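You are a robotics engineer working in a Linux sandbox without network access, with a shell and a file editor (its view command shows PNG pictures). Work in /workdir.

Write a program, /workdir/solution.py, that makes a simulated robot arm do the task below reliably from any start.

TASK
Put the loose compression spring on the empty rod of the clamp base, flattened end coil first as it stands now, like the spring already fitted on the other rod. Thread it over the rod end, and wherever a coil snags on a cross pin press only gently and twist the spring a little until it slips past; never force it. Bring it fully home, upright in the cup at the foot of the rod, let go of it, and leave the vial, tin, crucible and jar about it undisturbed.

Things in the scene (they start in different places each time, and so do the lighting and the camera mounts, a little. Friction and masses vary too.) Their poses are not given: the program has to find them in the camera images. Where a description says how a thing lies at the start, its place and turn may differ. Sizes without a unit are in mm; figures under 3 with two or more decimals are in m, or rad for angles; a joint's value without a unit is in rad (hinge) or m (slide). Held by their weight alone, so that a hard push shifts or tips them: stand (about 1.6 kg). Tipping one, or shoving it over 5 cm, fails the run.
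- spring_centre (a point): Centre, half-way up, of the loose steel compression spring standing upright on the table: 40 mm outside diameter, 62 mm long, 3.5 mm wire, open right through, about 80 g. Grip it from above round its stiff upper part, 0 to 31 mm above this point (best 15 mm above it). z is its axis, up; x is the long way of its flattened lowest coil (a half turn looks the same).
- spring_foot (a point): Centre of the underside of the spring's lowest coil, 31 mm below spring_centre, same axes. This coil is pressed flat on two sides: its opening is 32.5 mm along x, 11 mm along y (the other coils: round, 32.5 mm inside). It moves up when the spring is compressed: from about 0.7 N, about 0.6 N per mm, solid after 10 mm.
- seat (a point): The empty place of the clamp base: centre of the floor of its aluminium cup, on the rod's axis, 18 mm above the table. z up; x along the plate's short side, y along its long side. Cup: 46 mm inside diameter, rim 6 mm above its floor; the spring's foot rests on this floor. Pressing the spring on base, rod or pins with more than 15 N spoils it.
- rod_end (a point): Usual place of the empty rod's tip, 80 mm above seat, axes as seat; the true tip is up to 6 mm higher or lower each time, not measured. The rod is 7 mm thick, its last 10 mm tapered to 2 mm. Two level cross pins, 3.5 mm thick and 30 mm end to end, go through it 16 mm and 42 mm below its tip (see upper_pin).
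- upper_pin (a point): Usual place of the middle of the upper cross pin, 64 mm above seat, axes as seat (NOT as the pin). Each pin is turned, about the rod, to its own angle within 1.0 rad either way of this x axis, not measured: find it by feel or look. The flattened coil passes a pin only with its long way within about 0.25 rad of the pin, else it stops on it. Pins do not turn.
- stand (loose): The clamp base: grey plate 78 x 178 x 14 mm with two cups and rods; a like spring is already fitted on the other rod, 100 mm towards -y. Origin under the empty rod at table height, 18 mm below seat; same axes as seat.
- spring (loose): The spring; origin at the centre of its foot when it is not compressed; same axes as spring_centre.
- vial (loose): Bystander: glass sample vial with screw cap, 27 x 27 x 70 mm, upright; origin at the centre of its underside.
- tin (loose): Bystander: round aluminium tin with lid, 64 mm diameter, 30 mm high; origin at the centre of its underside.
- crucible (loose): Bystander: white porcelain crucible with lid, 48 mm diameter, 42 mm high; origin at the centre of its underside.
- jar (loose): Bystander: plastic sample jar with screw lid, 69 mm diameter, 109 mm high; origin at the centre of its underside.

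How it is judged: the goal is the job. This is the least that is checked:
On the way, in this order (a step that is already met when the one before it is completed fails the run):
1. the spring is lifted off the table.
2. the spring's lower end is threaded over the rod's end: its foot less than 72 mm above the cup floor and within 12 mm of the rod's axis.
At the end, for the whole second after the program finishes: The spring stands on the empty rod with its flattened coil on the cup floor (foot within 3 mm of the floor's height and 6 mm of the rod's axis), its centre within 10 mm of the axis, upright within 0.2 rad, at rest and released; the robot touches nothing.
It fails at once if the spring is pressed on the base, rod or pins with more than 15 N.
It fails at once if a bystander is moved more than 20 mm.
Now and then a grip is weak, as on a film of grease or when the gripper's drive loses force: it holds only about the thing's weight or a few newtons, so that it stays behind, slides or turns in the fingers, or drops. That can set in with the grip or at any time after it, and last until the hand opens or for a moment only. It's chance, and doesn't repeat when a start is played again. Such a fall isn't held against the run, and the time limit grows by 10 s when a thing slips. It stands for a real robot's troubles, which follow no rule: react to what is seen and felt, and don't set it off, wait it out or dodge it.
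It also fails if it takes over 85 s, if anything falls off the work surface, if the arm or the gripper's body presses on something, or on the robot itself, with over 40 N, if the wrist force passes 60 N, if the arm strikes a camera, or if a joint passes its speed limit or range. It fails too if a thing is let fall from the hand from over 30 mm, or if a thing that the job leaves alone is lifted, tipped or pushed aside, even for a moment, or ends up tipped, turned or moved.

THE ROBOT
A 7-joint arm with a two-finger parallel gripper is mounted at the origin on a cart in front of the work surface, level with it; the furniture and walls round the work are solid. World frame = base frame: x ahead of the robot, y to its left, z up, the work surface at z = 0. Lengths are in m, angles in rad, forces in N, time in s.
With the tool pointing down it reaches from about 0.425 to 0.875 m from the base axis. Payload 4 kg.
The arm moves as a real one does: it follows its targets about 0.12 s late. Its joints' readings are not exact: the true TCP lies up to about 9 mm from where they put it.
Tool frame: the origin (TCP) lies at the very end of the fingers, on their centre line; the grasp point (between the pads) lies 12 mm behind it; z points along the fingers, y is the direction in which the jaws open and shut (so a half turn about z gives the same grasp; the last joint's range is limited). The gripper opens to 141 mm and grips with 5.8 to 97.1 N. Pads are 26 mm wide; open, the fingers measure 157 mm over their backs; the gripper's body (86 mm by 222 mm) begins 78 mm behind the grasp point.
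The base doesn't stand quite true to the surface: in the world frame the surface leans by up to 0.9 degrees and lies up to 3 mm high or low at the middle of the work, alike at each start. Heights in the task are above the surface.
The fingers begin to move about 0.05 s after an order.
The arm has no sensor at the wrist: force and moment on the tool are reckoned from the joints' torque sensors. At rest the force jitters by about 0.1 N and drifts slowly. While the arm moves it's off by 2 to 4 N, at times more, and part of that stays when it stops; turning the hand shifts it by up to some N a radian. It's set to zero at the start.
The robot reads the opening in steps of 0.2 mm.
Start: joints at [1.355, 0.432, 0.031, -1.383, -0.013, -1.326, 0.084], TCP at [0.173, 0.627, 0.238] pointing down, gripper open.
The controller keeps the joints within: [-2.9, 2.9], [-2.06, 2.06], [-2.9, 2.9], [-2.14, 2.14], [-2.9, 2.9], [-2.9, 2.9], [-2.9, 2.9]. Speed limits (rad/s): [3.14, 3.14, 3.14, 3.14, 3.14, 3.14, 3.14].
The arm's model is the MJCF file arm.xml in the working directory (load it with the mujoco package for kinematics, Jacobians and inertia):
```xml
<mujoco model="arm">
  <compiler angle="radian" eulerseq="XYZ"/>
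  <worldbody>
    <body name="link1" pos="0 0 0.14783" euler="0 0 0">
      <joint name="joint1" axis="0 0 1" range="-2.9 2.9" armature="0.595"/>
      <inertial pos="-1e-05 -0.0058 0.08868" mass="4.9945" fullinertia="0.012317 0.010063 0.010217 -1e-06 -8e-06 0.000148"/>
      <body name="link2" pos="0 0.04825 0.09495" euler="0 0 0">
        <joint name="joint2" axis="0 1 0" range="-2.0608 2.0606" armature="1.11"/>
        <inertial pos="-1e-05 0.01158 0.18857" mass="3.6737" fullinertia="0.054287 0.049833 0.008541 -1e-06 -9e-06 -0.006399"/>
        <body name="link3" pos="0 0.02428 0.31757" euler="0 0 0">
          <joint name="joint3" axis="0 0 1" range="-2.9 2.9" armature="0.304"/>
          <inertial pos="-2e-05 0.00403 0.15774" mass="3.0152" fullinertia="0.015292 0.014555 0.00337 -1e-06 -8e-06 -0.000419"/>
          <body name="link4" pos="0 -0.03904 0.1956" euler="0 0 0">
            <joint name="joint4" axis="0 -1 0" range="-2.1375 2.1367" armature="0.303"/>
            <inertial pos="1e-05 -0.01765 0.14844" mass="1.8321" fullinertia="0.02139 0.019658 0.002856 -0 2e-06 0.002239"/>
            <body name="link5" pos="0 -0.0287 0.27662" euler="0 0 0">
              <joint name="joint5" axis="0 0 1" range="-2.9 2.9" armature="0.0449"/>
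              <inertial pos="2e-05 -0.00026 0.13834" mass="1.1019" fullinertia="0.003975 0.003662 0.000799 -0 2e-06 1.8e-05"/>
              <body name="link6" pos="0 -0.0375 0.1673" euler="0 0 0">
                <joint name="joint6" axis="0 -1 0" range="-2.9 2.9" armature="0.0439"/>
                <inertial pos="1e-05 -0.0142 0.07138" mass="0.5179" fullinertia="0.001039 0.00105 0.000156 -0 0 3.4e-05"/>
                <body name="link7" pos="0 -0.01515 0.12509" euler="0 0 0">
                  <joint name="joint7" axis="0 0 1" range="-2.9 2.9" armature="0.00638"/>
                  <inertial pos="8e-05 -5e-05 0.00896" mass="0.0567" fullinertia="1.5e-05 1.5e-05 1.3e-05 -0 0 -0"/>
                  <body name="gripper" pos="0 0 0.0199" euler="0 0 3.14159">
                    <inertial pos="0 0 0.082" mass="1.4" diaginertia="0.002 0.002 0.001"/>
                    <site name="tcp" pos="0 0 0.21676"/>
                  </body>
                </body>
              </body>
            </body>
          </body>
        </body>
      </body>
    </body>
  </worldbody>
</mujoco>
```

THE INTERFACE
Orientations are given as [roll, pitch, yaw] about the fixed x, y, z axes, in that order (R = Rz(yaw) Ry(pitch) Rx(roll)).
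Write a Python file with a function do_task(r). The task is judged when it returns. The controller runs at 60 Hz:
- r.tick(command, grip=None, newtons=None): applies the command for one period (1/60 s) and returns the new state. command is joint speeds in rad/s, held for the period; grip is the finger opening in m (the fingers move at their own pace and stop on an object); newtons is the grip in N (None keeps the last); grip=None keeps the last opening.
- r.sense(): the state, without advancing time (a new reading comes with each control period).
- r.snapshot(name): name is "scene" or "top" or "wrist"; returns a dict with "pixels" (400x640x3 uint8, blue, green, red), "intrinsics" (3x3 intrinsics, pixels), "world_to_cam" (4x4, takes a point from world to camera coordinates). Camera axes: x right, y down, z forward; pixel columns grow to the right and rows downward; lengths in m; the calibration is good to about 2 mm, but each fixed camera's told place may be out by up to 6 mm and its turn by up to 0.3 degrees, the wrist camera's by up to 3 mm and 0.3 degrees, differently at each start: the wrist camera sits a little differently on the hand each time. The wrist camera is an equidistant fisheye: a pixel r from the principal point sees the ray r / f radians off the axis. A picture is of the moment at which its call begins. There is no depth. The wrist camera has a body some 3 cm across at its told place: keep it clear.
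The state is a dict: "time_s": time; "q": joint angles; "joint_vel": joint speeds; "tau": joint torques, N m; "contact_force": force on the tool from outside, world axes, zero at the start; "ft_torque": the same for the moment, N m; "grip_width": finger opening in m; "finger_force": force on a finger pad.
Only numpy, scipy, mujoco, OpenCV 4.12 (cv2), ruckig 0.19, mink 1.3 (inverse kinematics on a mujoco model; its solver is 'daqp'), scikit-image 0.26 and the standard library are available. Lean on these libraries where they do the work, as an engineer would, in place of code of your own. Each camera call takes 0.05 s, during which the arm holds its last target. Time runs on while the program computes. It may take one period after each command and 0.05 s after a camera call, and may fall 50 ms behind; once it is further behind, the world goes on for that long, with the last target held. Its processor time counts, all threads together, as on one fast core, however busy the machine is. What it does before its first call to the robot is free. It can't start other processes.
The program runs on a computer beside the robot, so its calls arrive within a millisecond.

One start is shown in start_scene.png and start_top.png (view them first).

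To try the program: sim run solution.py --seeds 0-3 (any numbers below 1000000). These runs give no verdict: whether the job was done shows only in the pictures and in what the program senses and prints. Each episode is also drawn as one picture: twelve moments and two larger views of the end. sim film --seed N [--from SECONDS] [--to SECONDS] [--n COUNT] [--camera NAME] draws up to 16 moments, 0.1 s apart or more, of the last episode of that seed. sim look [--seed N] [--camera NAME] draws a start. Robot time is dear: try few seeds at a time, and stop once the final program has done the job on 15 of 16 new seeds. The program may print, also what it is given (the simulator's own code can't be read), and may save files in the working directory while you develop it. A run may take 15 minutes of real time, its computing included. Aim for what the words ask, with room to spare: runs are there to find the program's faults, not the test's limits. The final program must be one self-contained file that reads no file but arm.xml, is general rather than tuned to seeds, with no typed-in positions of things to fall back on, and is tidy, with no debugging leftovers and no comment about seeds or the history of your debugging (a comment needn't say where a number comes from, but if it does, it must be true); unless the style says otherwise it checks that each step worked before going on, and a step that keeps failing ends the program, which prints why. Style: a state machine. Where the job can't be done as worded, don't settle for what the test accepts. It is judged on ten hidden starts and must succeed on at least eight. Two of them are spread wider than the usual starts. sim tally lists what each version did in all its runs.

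View /workdir/start_scene.png

View /workdir/start_top.png

```bash
cd /workdir; ls -la; sim --help; nproc; python -V
```

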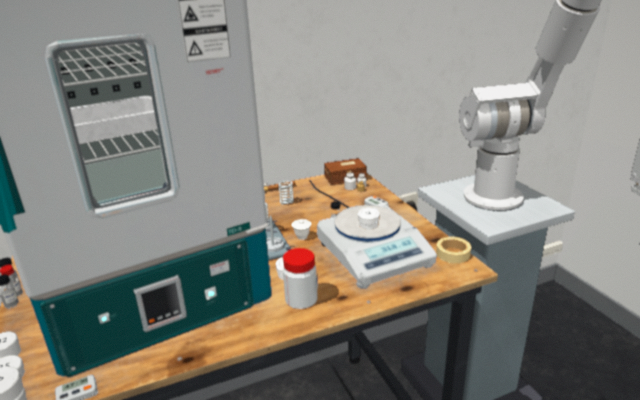

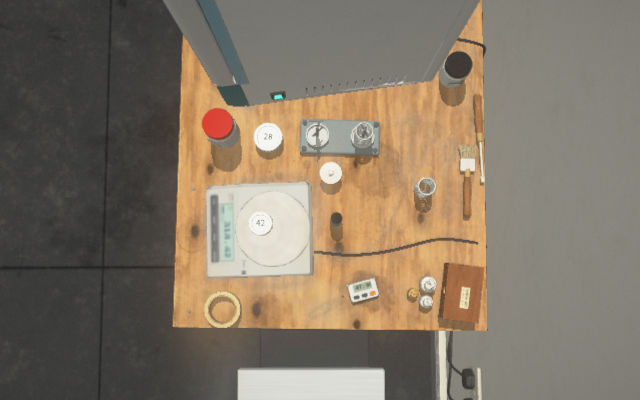

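```text
total 704
drwxr-xr-x  3 agent agent   4096 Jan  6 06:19 .
drwxr-xr-x 23 root  root    4096 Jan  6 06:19 ..
-rw-r--r--  1 agent agent   2415 Jan  1  1970 arm.xml
drwxr-xr-x  2 agent agent   4096 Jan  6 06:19 pics
-rw-r--r--  1 agent agent 365688 Jan  1  1970 start_scene.png
-rw-r--r--  1 agent agent 332655 Jan  1  1970 start_top.png
usage: sim [-h] {run,look,film,tally} ...

positional arguments:
  {run,look,film,tally}

options:
  -h, --help            show this help message and exit
4
Python 3.13.15
```

```bash
cd /workdir; for c in run look film tally; do sim $c --help; done; ls pics; sim tally
```

```bash
cd /workdir; for s in 1 2 3 4 5 6; do sim look --seed $s --camera top; done; sim look --seed 1 --camera wrist; sim look --seed 1 --camera scene; ls pics
```

```text
usage: sim run [-h] [--seeds SEEDS] [--film] program

positional arguments:
  program

options:
  -h, --help     show this help message and exit
  --seeds SEEDS
  --film
usage: sim look [-h] [--seed SEED] [--camera CAMERA]

options:
  -h, --help       show this help message and exit
  --seed SEED
  --camera CAMERA
usage: sim film [-h] [--seed SEED] [--from START] [--to STOP] [--n N]
                [--camera CAMERA]

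options:
  -h, --help       show this help message and exit
  --seed SEED
  --from START
  --to STOP
  --n N
  --camera CAMERA
usage: sim tally [-h] [program]

positional arguments:
  program

options:
  -h, --help  show this help message and exit
no runs yet
```

```text
picture: /workdir/pics/look_1.png
picture: /workdir/pics/look_2.png
picture: /workdir/pics/look_3.png
picture: /workdir/pics/look_4.png
picture: /workdir/pics/look_5.png
picture: /workdir/pics/look_6.png
picture: /workdir/pics/look_7.png
picture: /workdir/pics/look_8.png
look_1.png
look_2.png
look_3.png
look_4.png
look_5.png
look_6.png
look_7.png
look_8.png
```

```bash
cd /workdir; python -c "
import cv2,numpy as np
im=[cv2.imread(f'pics/look_{i}.png') for i in range(1,9)]
print([i.shape for i in im])
cv2.imwrite('m.png',np.vstack([np.hstack(im[i:i+2]) for i in range(0,8,2)]))"
```

View /workdir/m.png

```text
[(400, 640, 3), (400, 640, 3), (400, 640, 3), (400, 640, 3), (400, 640, 3), (400, 640, 3), (400, 640, 3), (400, 640, 3)]
```

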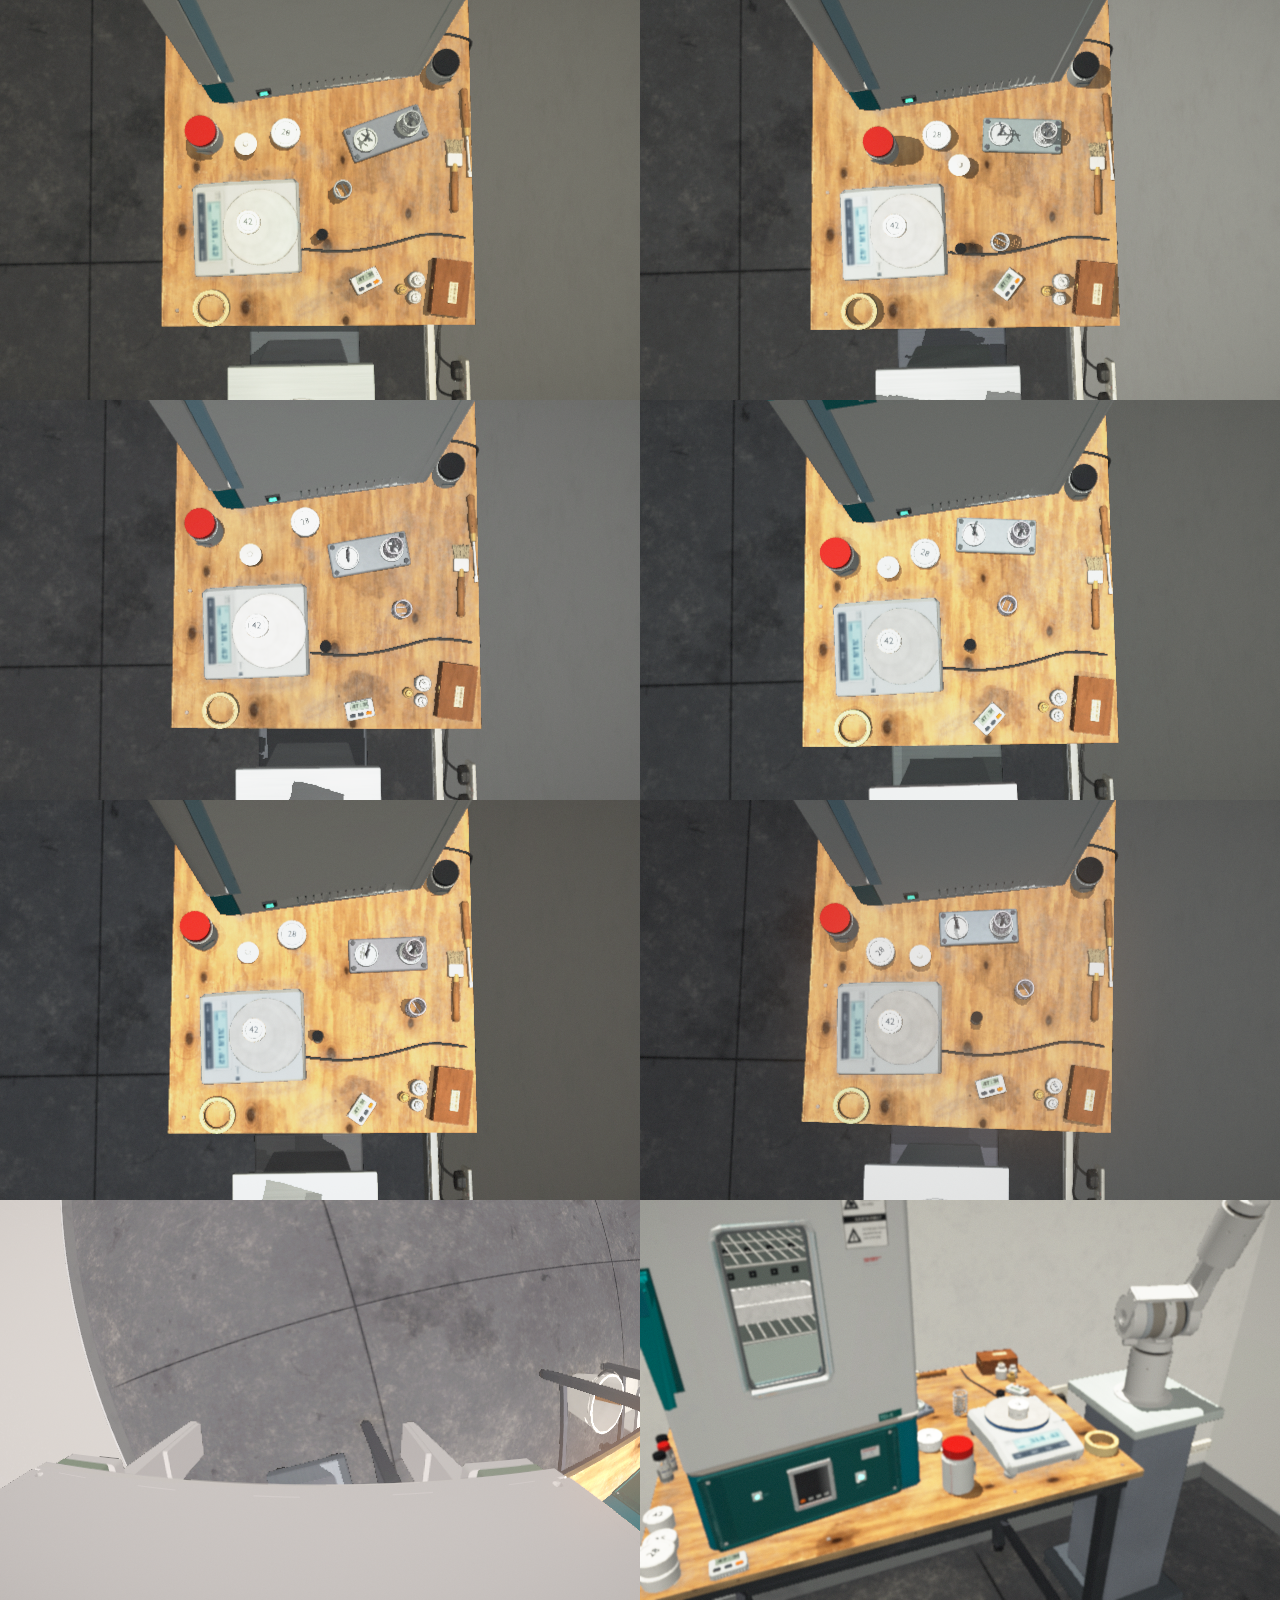

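```bash
cd /workdir; mkdir -p data; cat > probe.py <<'E'
import pickle,time,numpy as np
def do_task(r):
    s=r.sense(); d={n:r.snapshot(n) for n in('top','scene','wrist')}; d['s']=s
    print(s)
    for n in('top','scene','wrist'): print(n,d[n]['intrinsics'],np.linalg.inv(d[n]['world_to_cam']).round(4), list(d[n]))
    pickle.dump(d,open(f'/workdir/data/p_{time.time_ns()}.pk','wb'))
E
sim run probe.py --seeds 1; ls data pics
```

```text
seed 1: ran (1.45 s)
  peaks (forces smoothed over 0.04 s; joint_speed as a share of its limit): {'wrist_N': 1.12, 'joint_speed': 0.0}
  printed:
    {'time_s': 0.0, 'q': array([ 1.35859707,  0.4373883 ,  0.03419806, -1.38344332, -0.0131044 ,
           -1.32482481,  0.086312  ]), 'joint_vel': array([ 0.0040658 , -0.00011595,  0.00753338,  0.00245314,  0.00683955,
            0.00240016,  0.00238184]), 'tau': array([-1.02559484e+00, -3.38888552e+01, -2.21292425e+00,  1.87923036e+01,
           -1.62201807e+00, -1.42191335e-01,  3.93429018e-03]), 'contact_force': array([0., 0., 0.]), 'ft_torque': array([ 0.00446891, -0.01022465,  0.00302507]), 'finger_force': 0.0, 'grip_width': 0.14056200000000002}
    top [[630.08141857   0.         316.2797974 ]
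     [  0.         630.08141857 200.20229031]
     [  0.           0.           1.        ]] [[-1.9200e-02 -9.9790e-01  6.1900e-02  4.1880e-01]
     [-9.9980e-01  1.9200e-02 -7.0000e-04 -3.3200e-02]
     [-4.0000e-04 -6.1900e-02 -9.9810e-01  1.3892e+00]
     [ 0.0000e+00  0.0000e+00  0.0000e+00  1.0000e+00]] ['pixels', 'intrinsics', 'world_to_cam']
    scene [[509.08285208   0.         326.53376272]
     [  0.         509.08285208 200.24678904]
     [  0.           0.           1.        ]] [[-0.926   0.1681 -0.3379  0.9761]
     [ 0.3772  0.4442 -0.8127  1.0132]
     [ 0.0135 -0.88   -0.4747  0.6732]
     [ 0.      0.      0.      1.    ]] ['pixels', 'intrinsics', 'world_to_cam']
    wrist [[309.70691629   0.         323.08418198]
     [  0.         309.70691629 198.97519593]
     [  0.           0.           1.        ]] [[ 9.651e-01 -2.536e-01 -6.480e-02  2.034e-01]
     [-2.617e-01 -9.356e-01 -2.368e-01  6.977e-01]
     [-6.000e-04  2.455e-01 -9.694e-01  4.313e-01]
     [ 0.000e+00  0.000e+00  0.000e+00  1.000e+00]] ['pixels', 'intrinsics', 'world_to_cam']
1 run
data:
p_1799216444767944866.pk

pics:
look_1.png
look_2.png
look_3.png
look_4.png
look_5.png
look_6.png
look_7.png
look_8.png
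```

```bash
cd /workdir; cat > a.py <<'E'
import pickle,glob,numpy as np,mujoco,cv2
np.set_printoptions(precision=4,suppress=True)
d=pickle.load(open(glob.glob('data/p_*')[0],'rb'))
m=mujoco.MjModel.from_xml_path('arm.xml');D=mujoco.MjData(m);D.qpos[:]=d['s']['q'];mujoco.mj_forward(m,D)
T=np.eye(4);T[:3,:3]=D.site_xmat[0].reshape(3,3);T[:3,3]=D.site_xpos[0];print(T);print(D.xpos)
print(np.linalg.inv(T)@np.linalg.inv(d['wrist']['world_to_cam']))
def bp(n,u,v,z):
    C=np.linalg.inv(d[n]['world_to_cam']);r=C[:3,:3]@np.linalg.inv(d[n]['intrinsics'])@[u,v,1];return C[:3,3]+r*(z-C[2,3])/r[2]
for nm,u,v,z in[('ovenL',215,103,0),('ovenL2',232,103,0),('ovenR',420,76,0),('rod',365,139,.018),('rod2',408,122,.06),('spring',342,189,.06),('jar',200,130,.109),('corner',162,325,0),('corner',475,325,0),('far',470,0,0),('can',445,62,.1),('bal',298,180,.05),('box',430,258,.04),('vial',321,235,.07)]:print(nm,bp('top',u,v,z))
cv2.imwrite('m.png',cv2.resize(d['top']['pixels'][0:330,150:490],None,fx=3.5,fy=3.5,interpolation=cv2.INTER_CUBIC))
E
python a.py
```

View /workdir/m.png

```text
[[ 0.2612  0.9653 -0.0024  0.1684]
 [ 0.9653 -0.2612 -0.0034  0.6284]
 [-0.004  -0.0015 -1.      0.2351]
 [ 0.      0.      0.      1.    ]]
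[[ 0.      0.      0.    ]
 [ 0.      0.      0.1478]
 [-0.0472  0.0102  0.2428]
 [-0.0426  0.1468  0.5305]
 [ 0.0133  0.2207  0.7071]
 [ 0.0888  0.4794  0.6383]
 [ 0.1544  0.6323  0.5969]
 [ 0.169   0.6292  0.4717]
 [ 0.1689  0.6291  0.4518]]
[[-0.0005 -0.9703 -0.2417  0.0753]
 [ 1.     -0.0007  0.0007  0.0154]
 [-0.0008 -0.2417  0.9703 -0.1966]
 [ 0.      0.      0.      1.    ]]
ovenL [0.7265 0.1875 0.    ]
ovenL2 [0.7258 0.1496 0.    ]
ovenR [ 0.7788 -0.2715  0.    ]
rod [ 0.6363 -0.1436  0.018 ]
rod2 [ 0.6644 -0.2327  0.06  ]
spring [ 0.524 -0.089  0.06 ]
jar [0.647  0.2014 0.109 ]
corner [0.2386 0.3077 0.    ]
corner [ 0.2255 -0.3752  0.    ]
far [ 0.9502 -0.3892  0.    ]
can [ 0.7813 -0.3071  0.1   ]
bal [0.5458 0.004  0.05  ]
box [ 0.3743 -0.2743  0.04  ]
vial [ 0.4276 -0.0426  0.07  ]
```

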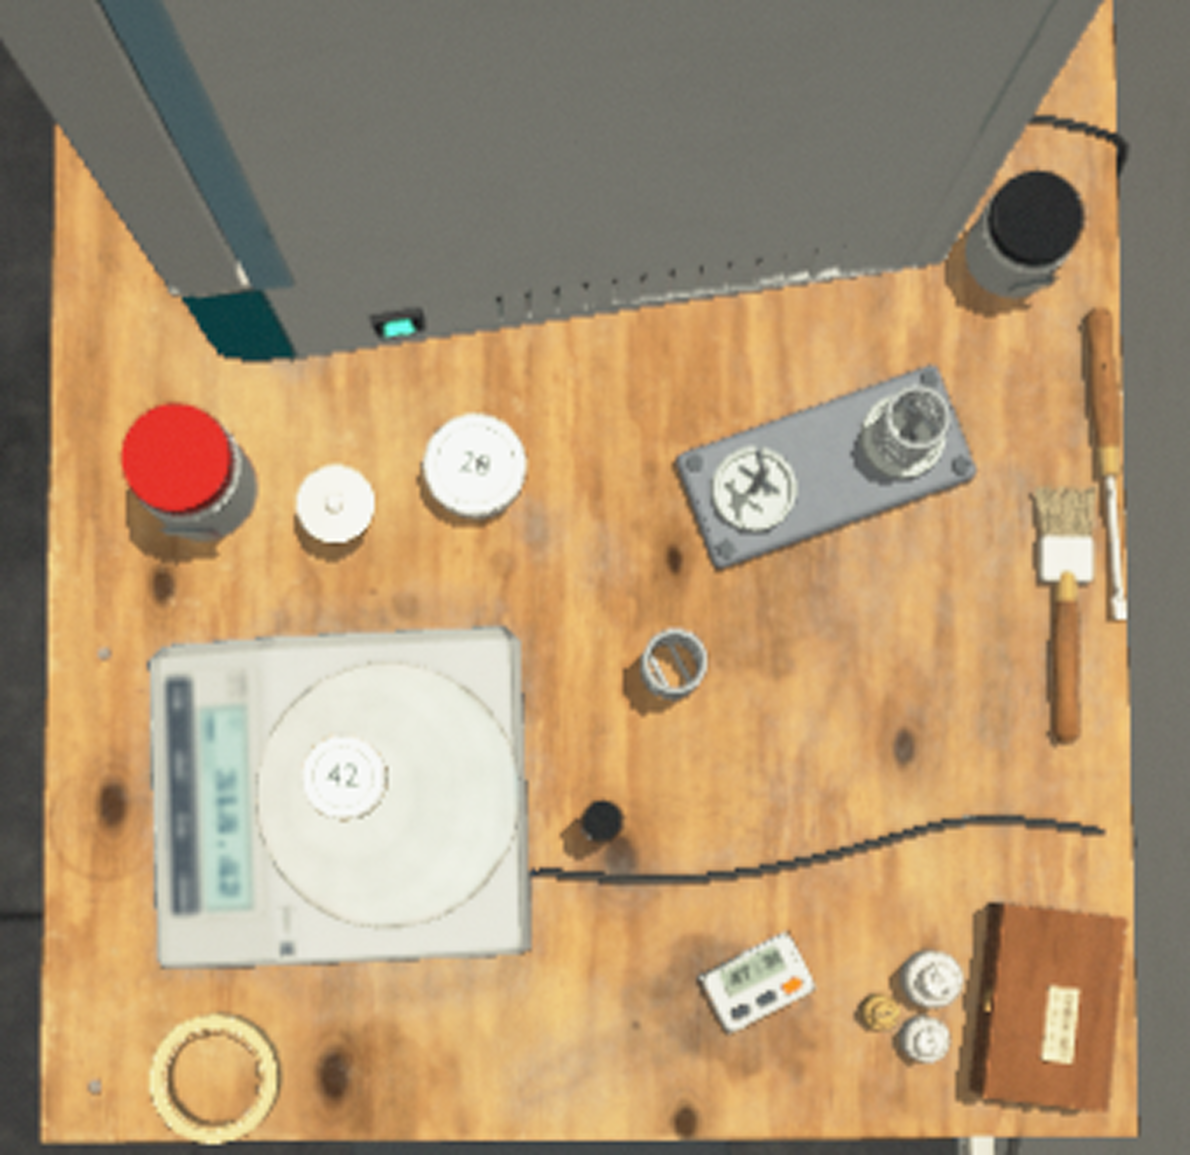

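```bash
cd /workdir; mkdir -p looks; for s in $(seq 10 39); do p=$(sim look --seed $s --camera top | awk '{print $2}'); mv $p looks/top_$s.png; done; python -c "
import cv2,numpy as np
im=[cv2.imread(f'looks/top_{i}.png')[50:300,180:490] for i in range(10,40)]
cv2.imwrite('m.png',np.vstack([np.hstack(im[i:i+5]) for i in range(0,30,5)]))"
```

View /workdir/m.png

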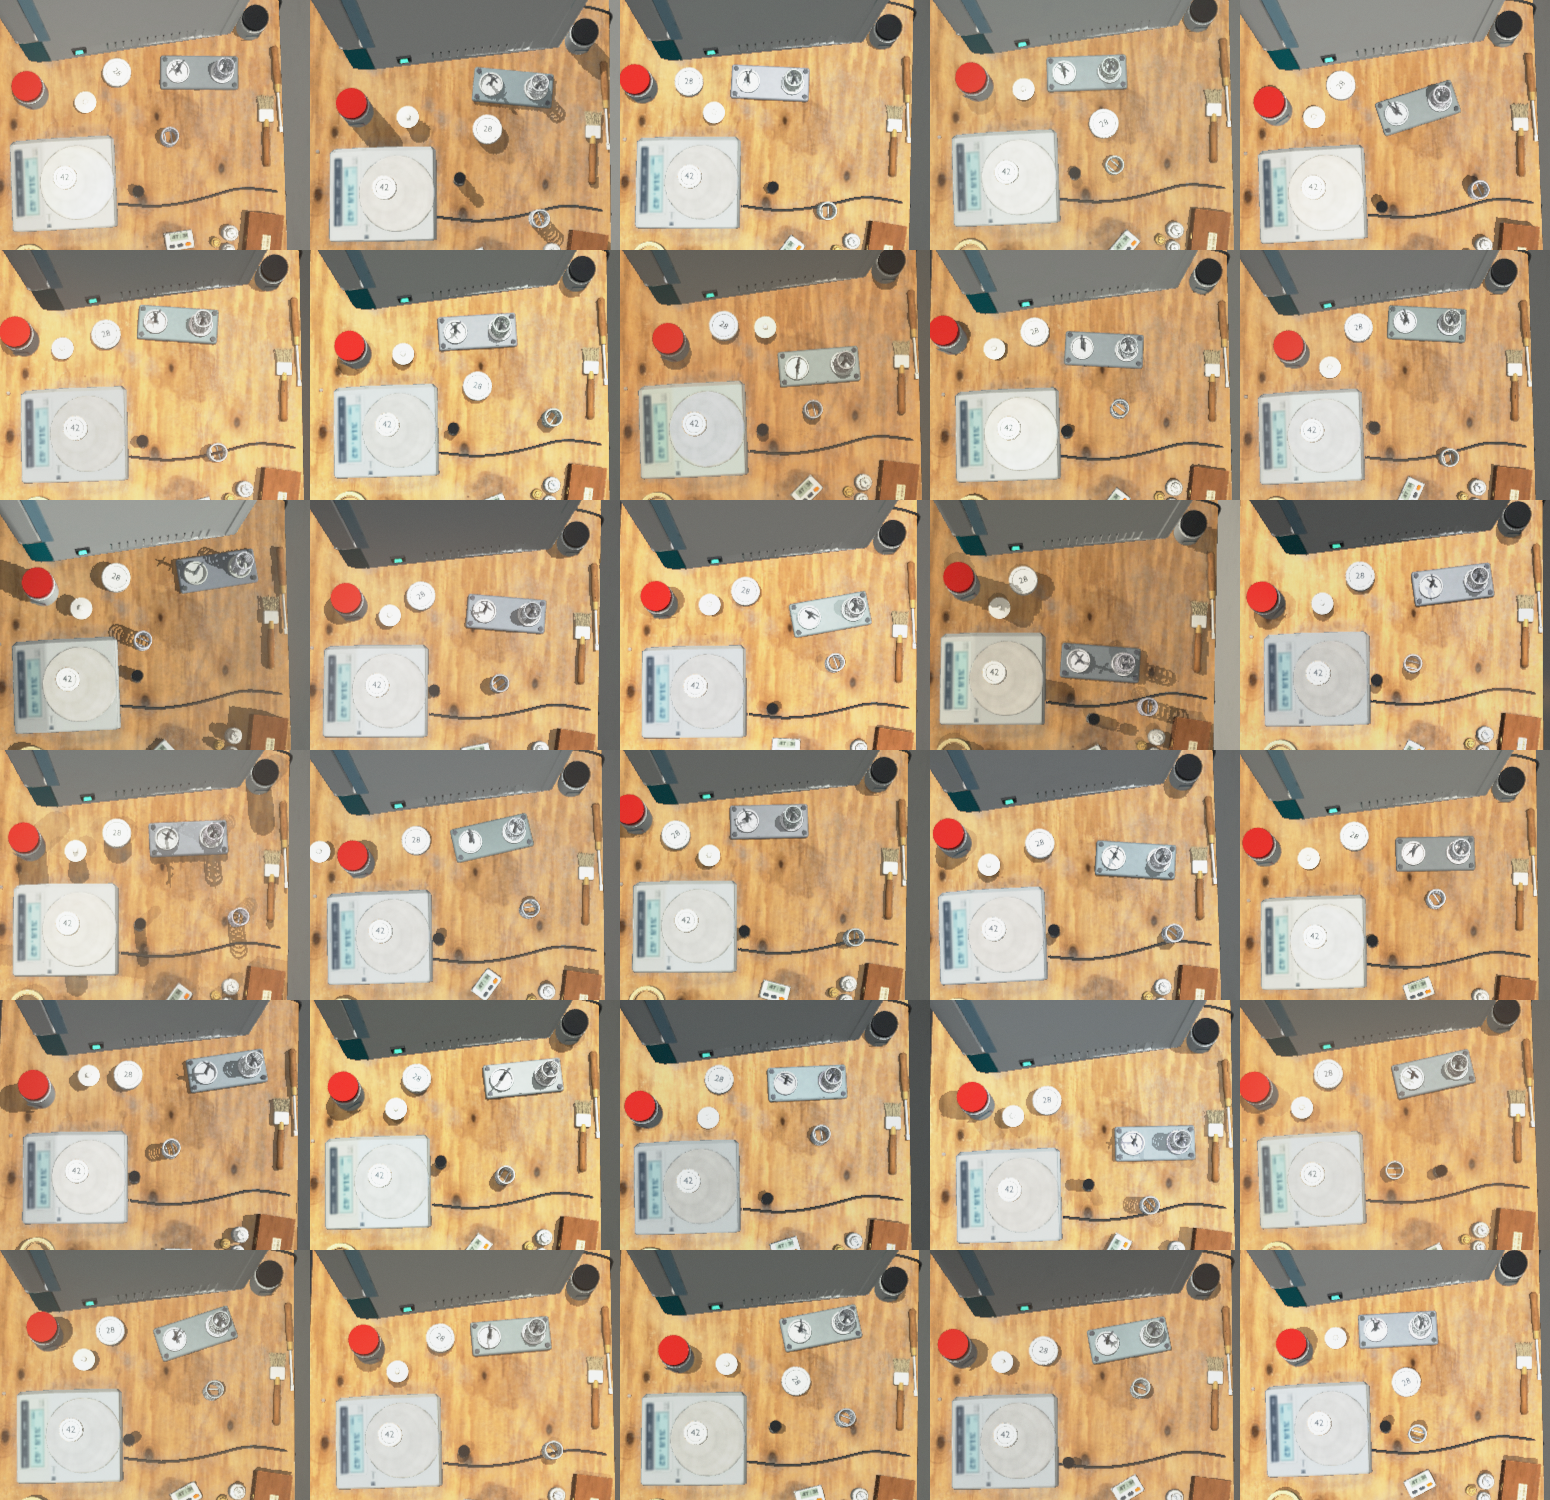

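```bash
cd /workdir; cat > lib0.py <<'E'
import numpy as np,mujoco,mink,ruckig,pickle,time
from scipy.spatial.transform import Rotation as Rot
M=mujoco.MjModel.from_xml_path('arm.xml');D=mujoco.MjData(M)
def fk(q):
    D.qpos[:]=q;mujoco.mj_kinematics(M,D);T=np.eye(4);T[:3,:3]=D.site_xmat[0].reshape(3,3);T[:3,3]=D.site_xpos[0];return T
def hand(p,yaw,tilt):
    R=Rot.from_euler('z',yaw).as_matrix()@Rot.from_euler('y',-tilt).as_matrix()@np.diag([1.,-1,-1])
    T=np.eye(4);T[:3,:3]=R;T[:3,3]=np.array(p)+R[:,2]*.012;return T
cfg=mink.Configuration(M);ft=mink.FrameTask('tcp','site',1.,.3,lm_damping=1e-3);lim=[mink.ConfigurationLimit(M)]
def ik(T,q):
    cfg.update(q);ft.set_target(mink.SE3.from_matrix(T))
    for i in range(100):
        v=mink.solve_ik(cfg,[ft],1.,'daqp',1e-5,limits=lim);v/=max(1,abs(v).max()/.3);cfg.integrate_inplace(v,1.)
        e=np.linalg.norm(ft.compute_error(cfg))
        if e<1e-5:break
    return cfg.q.copy(),e
E
python -c "
from lib0 import *
q=np.array([0,0.432,0.031,-1.383,-0.013,-1.326,0.084])
for p,y,t in[((.52,-.1,.25),0,0),((.636,-.144,.15),0,.385),((.636,-.144,.15),.6,.385),((.524,-.089,.14),1.57,.385),((.524,-.089,.14),0,.385),((.56,-.089,.05),0,.385),((.58,-.089,.05),0,.385),((.4,-.2,.05),0,0)]:
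  t0=time.time();a,e=ik(hand(p,y,t),q);print(p,y,t,a.round(2),e,time.time()-t0)
T=hand((.6,0,.1),0,.385);print(T,T@[.0753,.0154,-.1966,1])
"
cat lib0.py > probe.py; cat >> probe.py <<'E'
def do_task(r):
    s=r.sense();qt=s['q'].copy();log=[];shots=[]
    def go(q,grip=None,vm=1.2):
        nonlocal qt
        o=ruckig.Ruckig(7);i=ruckig.InputParameter(7);i.current_position=qt;i.target_position=q;i.max_velocity=[vm]*7;i.max_acceleration=[3]*7;i.max_jerk=[20]*7;i.synchronization=ruckig.Synchronization.Phase
        tr=ruckig.Trajectory(7);o.calculate(i,tr)
        for k in range(1,int(tr.duration*60)+40):
            n=np.array(tr.at_time(min(k/60,tr.duration))[0]);s=r.tick((n-qt)*60,grip,20);qt=n;log.append((qt,s))
    def shot(*n):
        for c in n or ['wrist']:
            d=r.snapshot(c);d['s']=r.sense();d['n']=c;d['qt']=qt;shots.append(d)
    shot('top')
    q=np.array([0,0.432,0.031,-1.383,-0.013,-1.326,0.084])
    for p,y,t,g in[((.5,-.1,.25),0,0,None),((.55,-.144,.16),0,0,None),((.636,-.144,.16),0,.385,None),((.636,-.144,.16),.6,.385,.06),((.6,-.09,.16),.3,.385,.04),((.524,-.089,.16),1.57,.385,.06),((.524,-.089,.046),1.57,.385,.06),((.524,-.089,.046),1.57,.385,.06)]:
        q,e=ik(hand(p,y,t),q);go(q,g);shot('wrist')
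        if p[2]<.1 or y>1: shot('top','scene')
    pickle.dump((shots,log),open('/workdir/data/e1.pk','wb'))
E
```

```text
(0.52, -0.1, 0.25) 0 0 [-0.07  0.22 -0.04 -1.68  0.01 -1.24 -0.11] 6.812720599478553e-07 0.0028040409088134766
(0.636, -0.144, 0.15) 0 0.385 [-0.17  0.32 -0.02 -1.85  0.14 -0.6  -0.29] 1.0498080595217615e-07 0.0011515617370605469
(0.636, -0.144, 0.15) 0.6 0.385 [-0.43  0.37  0.15 -1.74  0.34 -0.82 -1.1 ] 1.0248397939876953e-07 0.001172780990600586
(0.524, -0.089, 0.14) 1.57 0.385 [-0.4   0.38  0.1  -1.74  0.36 -1.16 -2.04] 2.2232054094986512e-07 0.0013966560363769531
(0.524, -0.089, 0.14) 0 0.385 [ 0.29  0.21 -0.44 -2.07  0.28 -0.52 -0.34] 1.7759793099088058e-06 0.0008645057678222656
(0.56, -0.089, 0.05) 0 0.385 [ 0.17  0.41 -0.34 -2.06  0.53 -0.35 -0.58] 7.945106166948314e-07 0.0012388229370117188
(0.58, -0.089, 0.05) 0 0.385 [ 0.12  0.42 -0.27 -2.03  0.45 -0.35 -0.5 ] 2.01041263897445e-07 0.0008671283721923828
(0.4, -0.2, 0.05) 0 0 [ 0.07  0.44 -0.53 -2.02  0.32 -0.76 -0.65] 3.5511403564899332e-06 0.0008184909820556641
[[ 0.92679843  0.          0.37555914  0.60450671]
 [ 0.         -1.          0.          0.        ]
 [ 0.37555914  0.         -0.92679843  0.08887842]
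 [ 0.          0.          0.          1.        ]] [ 0.60045971 -0.0154      0.29936659  1.        ]
```

```bash
cd /workdir; python - <<'E'
s=open('probe.py').read()
a=s.index("    for p,y,t,g in");b=s.index("    pickle.dump")
s=s[:a]+'''    for p,y,t,g in[((.5,-.1,.25),0,0,None),((.55,-.144,.16),0,0,None),((.636,-.144,.16),0,.385,None),((.636,-.144,.16),.6,.385,.06),((.6,-.09,.16),.3,.385,.04),((.524,-.089,.16),-1.4,.385,.085),((.524,-.089,.05),-1.4,.385,.085),((.524,-.089,.05),-1.4,.385,.02),((.524,-.089,.18),-1.4,.385,.02),((.636,-.144,.18),0,.385,.02),((.636,-.144,.165),0.5,.385,.02)]:
        q,e=ik(hand(p,y,t),q);go(q,g);shot('wrist')
        if p[2]<.1 or p[2]==.18: shot('top','scene')
'''+s[b:]
open('probe.py','w').write(s)
E
sim run probe.py --seeds 1; python -c "
import pickle,cv2,numpy as np
sh,log=pickle.load(open('data/e1.pk','rb'))
im=[s['pixels'] for s in sh if s['n']=='wrist'];im+=[[s['pixels'] for s in sh if s['n']=='scene'][2]]
cv2.imwrite('m.png',np.vstack([np.hstack(im[i:i+3]) for i in range(0,12,3)]))"; ls pics
```

View /workdir/m.png

```text
seed 1: ran (21.98 s)
  peaks (forces smoothed over 0.04 s; joint_speed as a share of its limit): {'wrist_N': 4.24, 'joint_speed': 0.4}
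seed 1 drawn, picture: /workdir/pics/film_2_1.png
1 run
film_2_1.png
look_1.png
look_2.png
look_3.png
look_4.png
look_5.png
look_6.png
look_7.png
look_8.png
```

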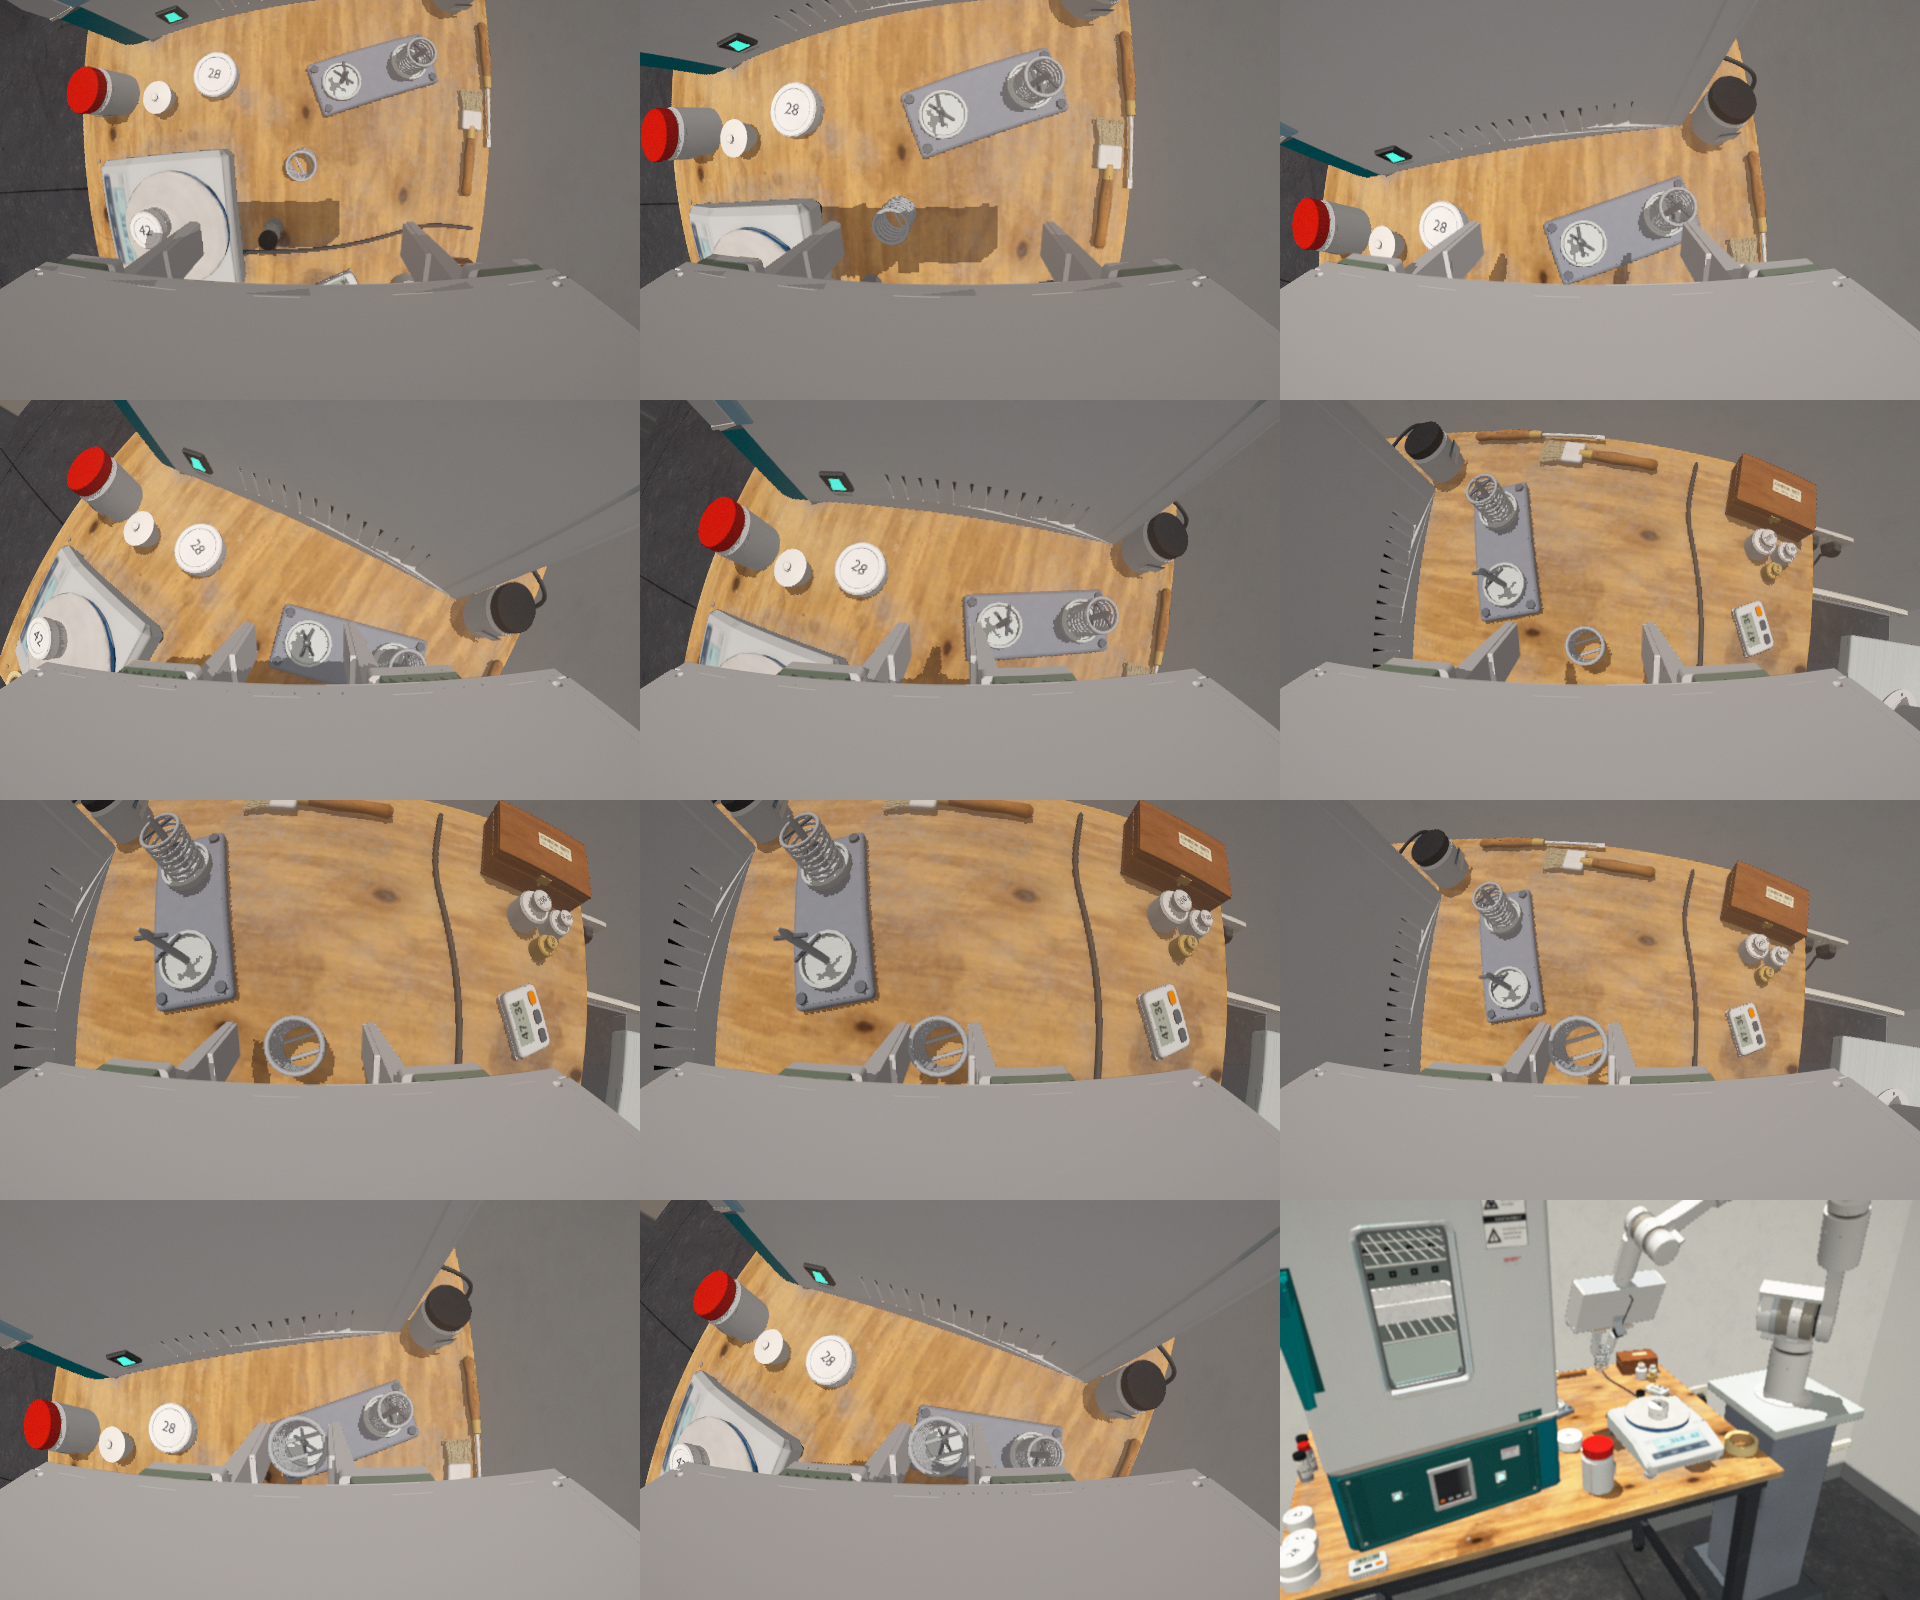

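```bash
cd /workdir; python -c "
import pickle,cv2,numpy as np
np.set_printoptions(precision=4,suppress=True,linewidth=150)
sh,log=pickle.load(open('data/e1.pk','rb'))
w=[s for s in sh if s['n']=='wrist']
c=[(300,165),(303,113),(303,245),(308,243),(358,225),(305,246),(297,245),(180,160),(297,245),(297,245),(297,245),(180,60)]
ix=[0,1,2,3,4,5,6,6,8,9,10,6]
im=[cv2.resize(w[i]['pixels'][v-50:v+50,u-50:u+50],None,fx=4.5,fy=4.5,interpolation=cv2.INTER_CUBIC) for i,(u,v) in zip(ix,c)]
cv2.imwrite('m.png',np.vstack([np.hstack(im[i:i+4]) for i in range(0,12,4)]))
for s in w:print(s['s']['time_s'],s['s']['q']-s['qt'],s['s']['contact_force'],s['s']['grip_width'],s['s']['finger_force'])
"
```

View /workdir/m.png

View /workdir/pics/film_2_1.png

```text
2.4667 [-0.0004 -0.0049 -0.0017  0.0003  0.0004 -0.0013 -0.003 ] [-5.0351  0.6598 -1.0551] 0.14056200000000002 0.0
3.8167 [-0.0013 -0.005  -0.0041  0.0001  0.0001 -0.0014 -0.0024] [-4.0395  2.5365 -0.9687] 0.14056200000000002 0.0
5.45 [-0.0036 -0.0049 -0.0035  0.0002 -0.0002 -0.0012 -0.0022] [-5.2932  1.0687 -0.2868] 0.14056200000000002 0.0
7.35 [-0.0015 -0.0049  0.0014  0.      0.0009 -0.0012 -0.0031] [-1.7601 -1.0511 -0.8137] 0.060021000000000005 0.0
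8.9833 [-0.0036 -0.0048 -0.0034  0.0002 -0.0002 -0.0013 -0.0014] [-4.434   0.321  -0.4129] 0.040014 0.0
12.05 [-0.0038 -0.0049 -0.0035  0.     -0.0002 -0.001  -0.0022] [-4.6663  5.9576 -1.994 ] 0.08498700000000001 0.0
13.4833 [-0.0036 -0.005  -0.0036  0.0002 -0.0003 -0.0012 -0.0022] [-5.4157  7.4723 -0.4807] 0.08498700000000001 0.0
14.2833 [-0.0037 -0.0048 -0.0035  0.0002 -0.0001 -0.001  -0.0024] [-5.3212  7.6211 -0.3959] 0.038304000000000005 19.987927805632353
15.8667 [-0.0036 -0.0048 -0.0034 -0.     -0.0001 -0.0012 -0.0022] [-5.9443  6.3497 -3.3042] 0.038304000000000005 19.979226551949978
18.7833 [-0.0011 -0.0049 -0.0034  0.     -0.0003 -0.0013 -0.003 ] [-6.1597 -0.225  -1.8197] 0.038304000000000005 19.97919151559472
20.6833 [-0.0033 -0.0049 -0.0017  0.0001  0.0009 -0.0011 -0.0019] [-2.5725 -1.8225 -2.5603] 0.038304000000000005 19.979001972824335
```

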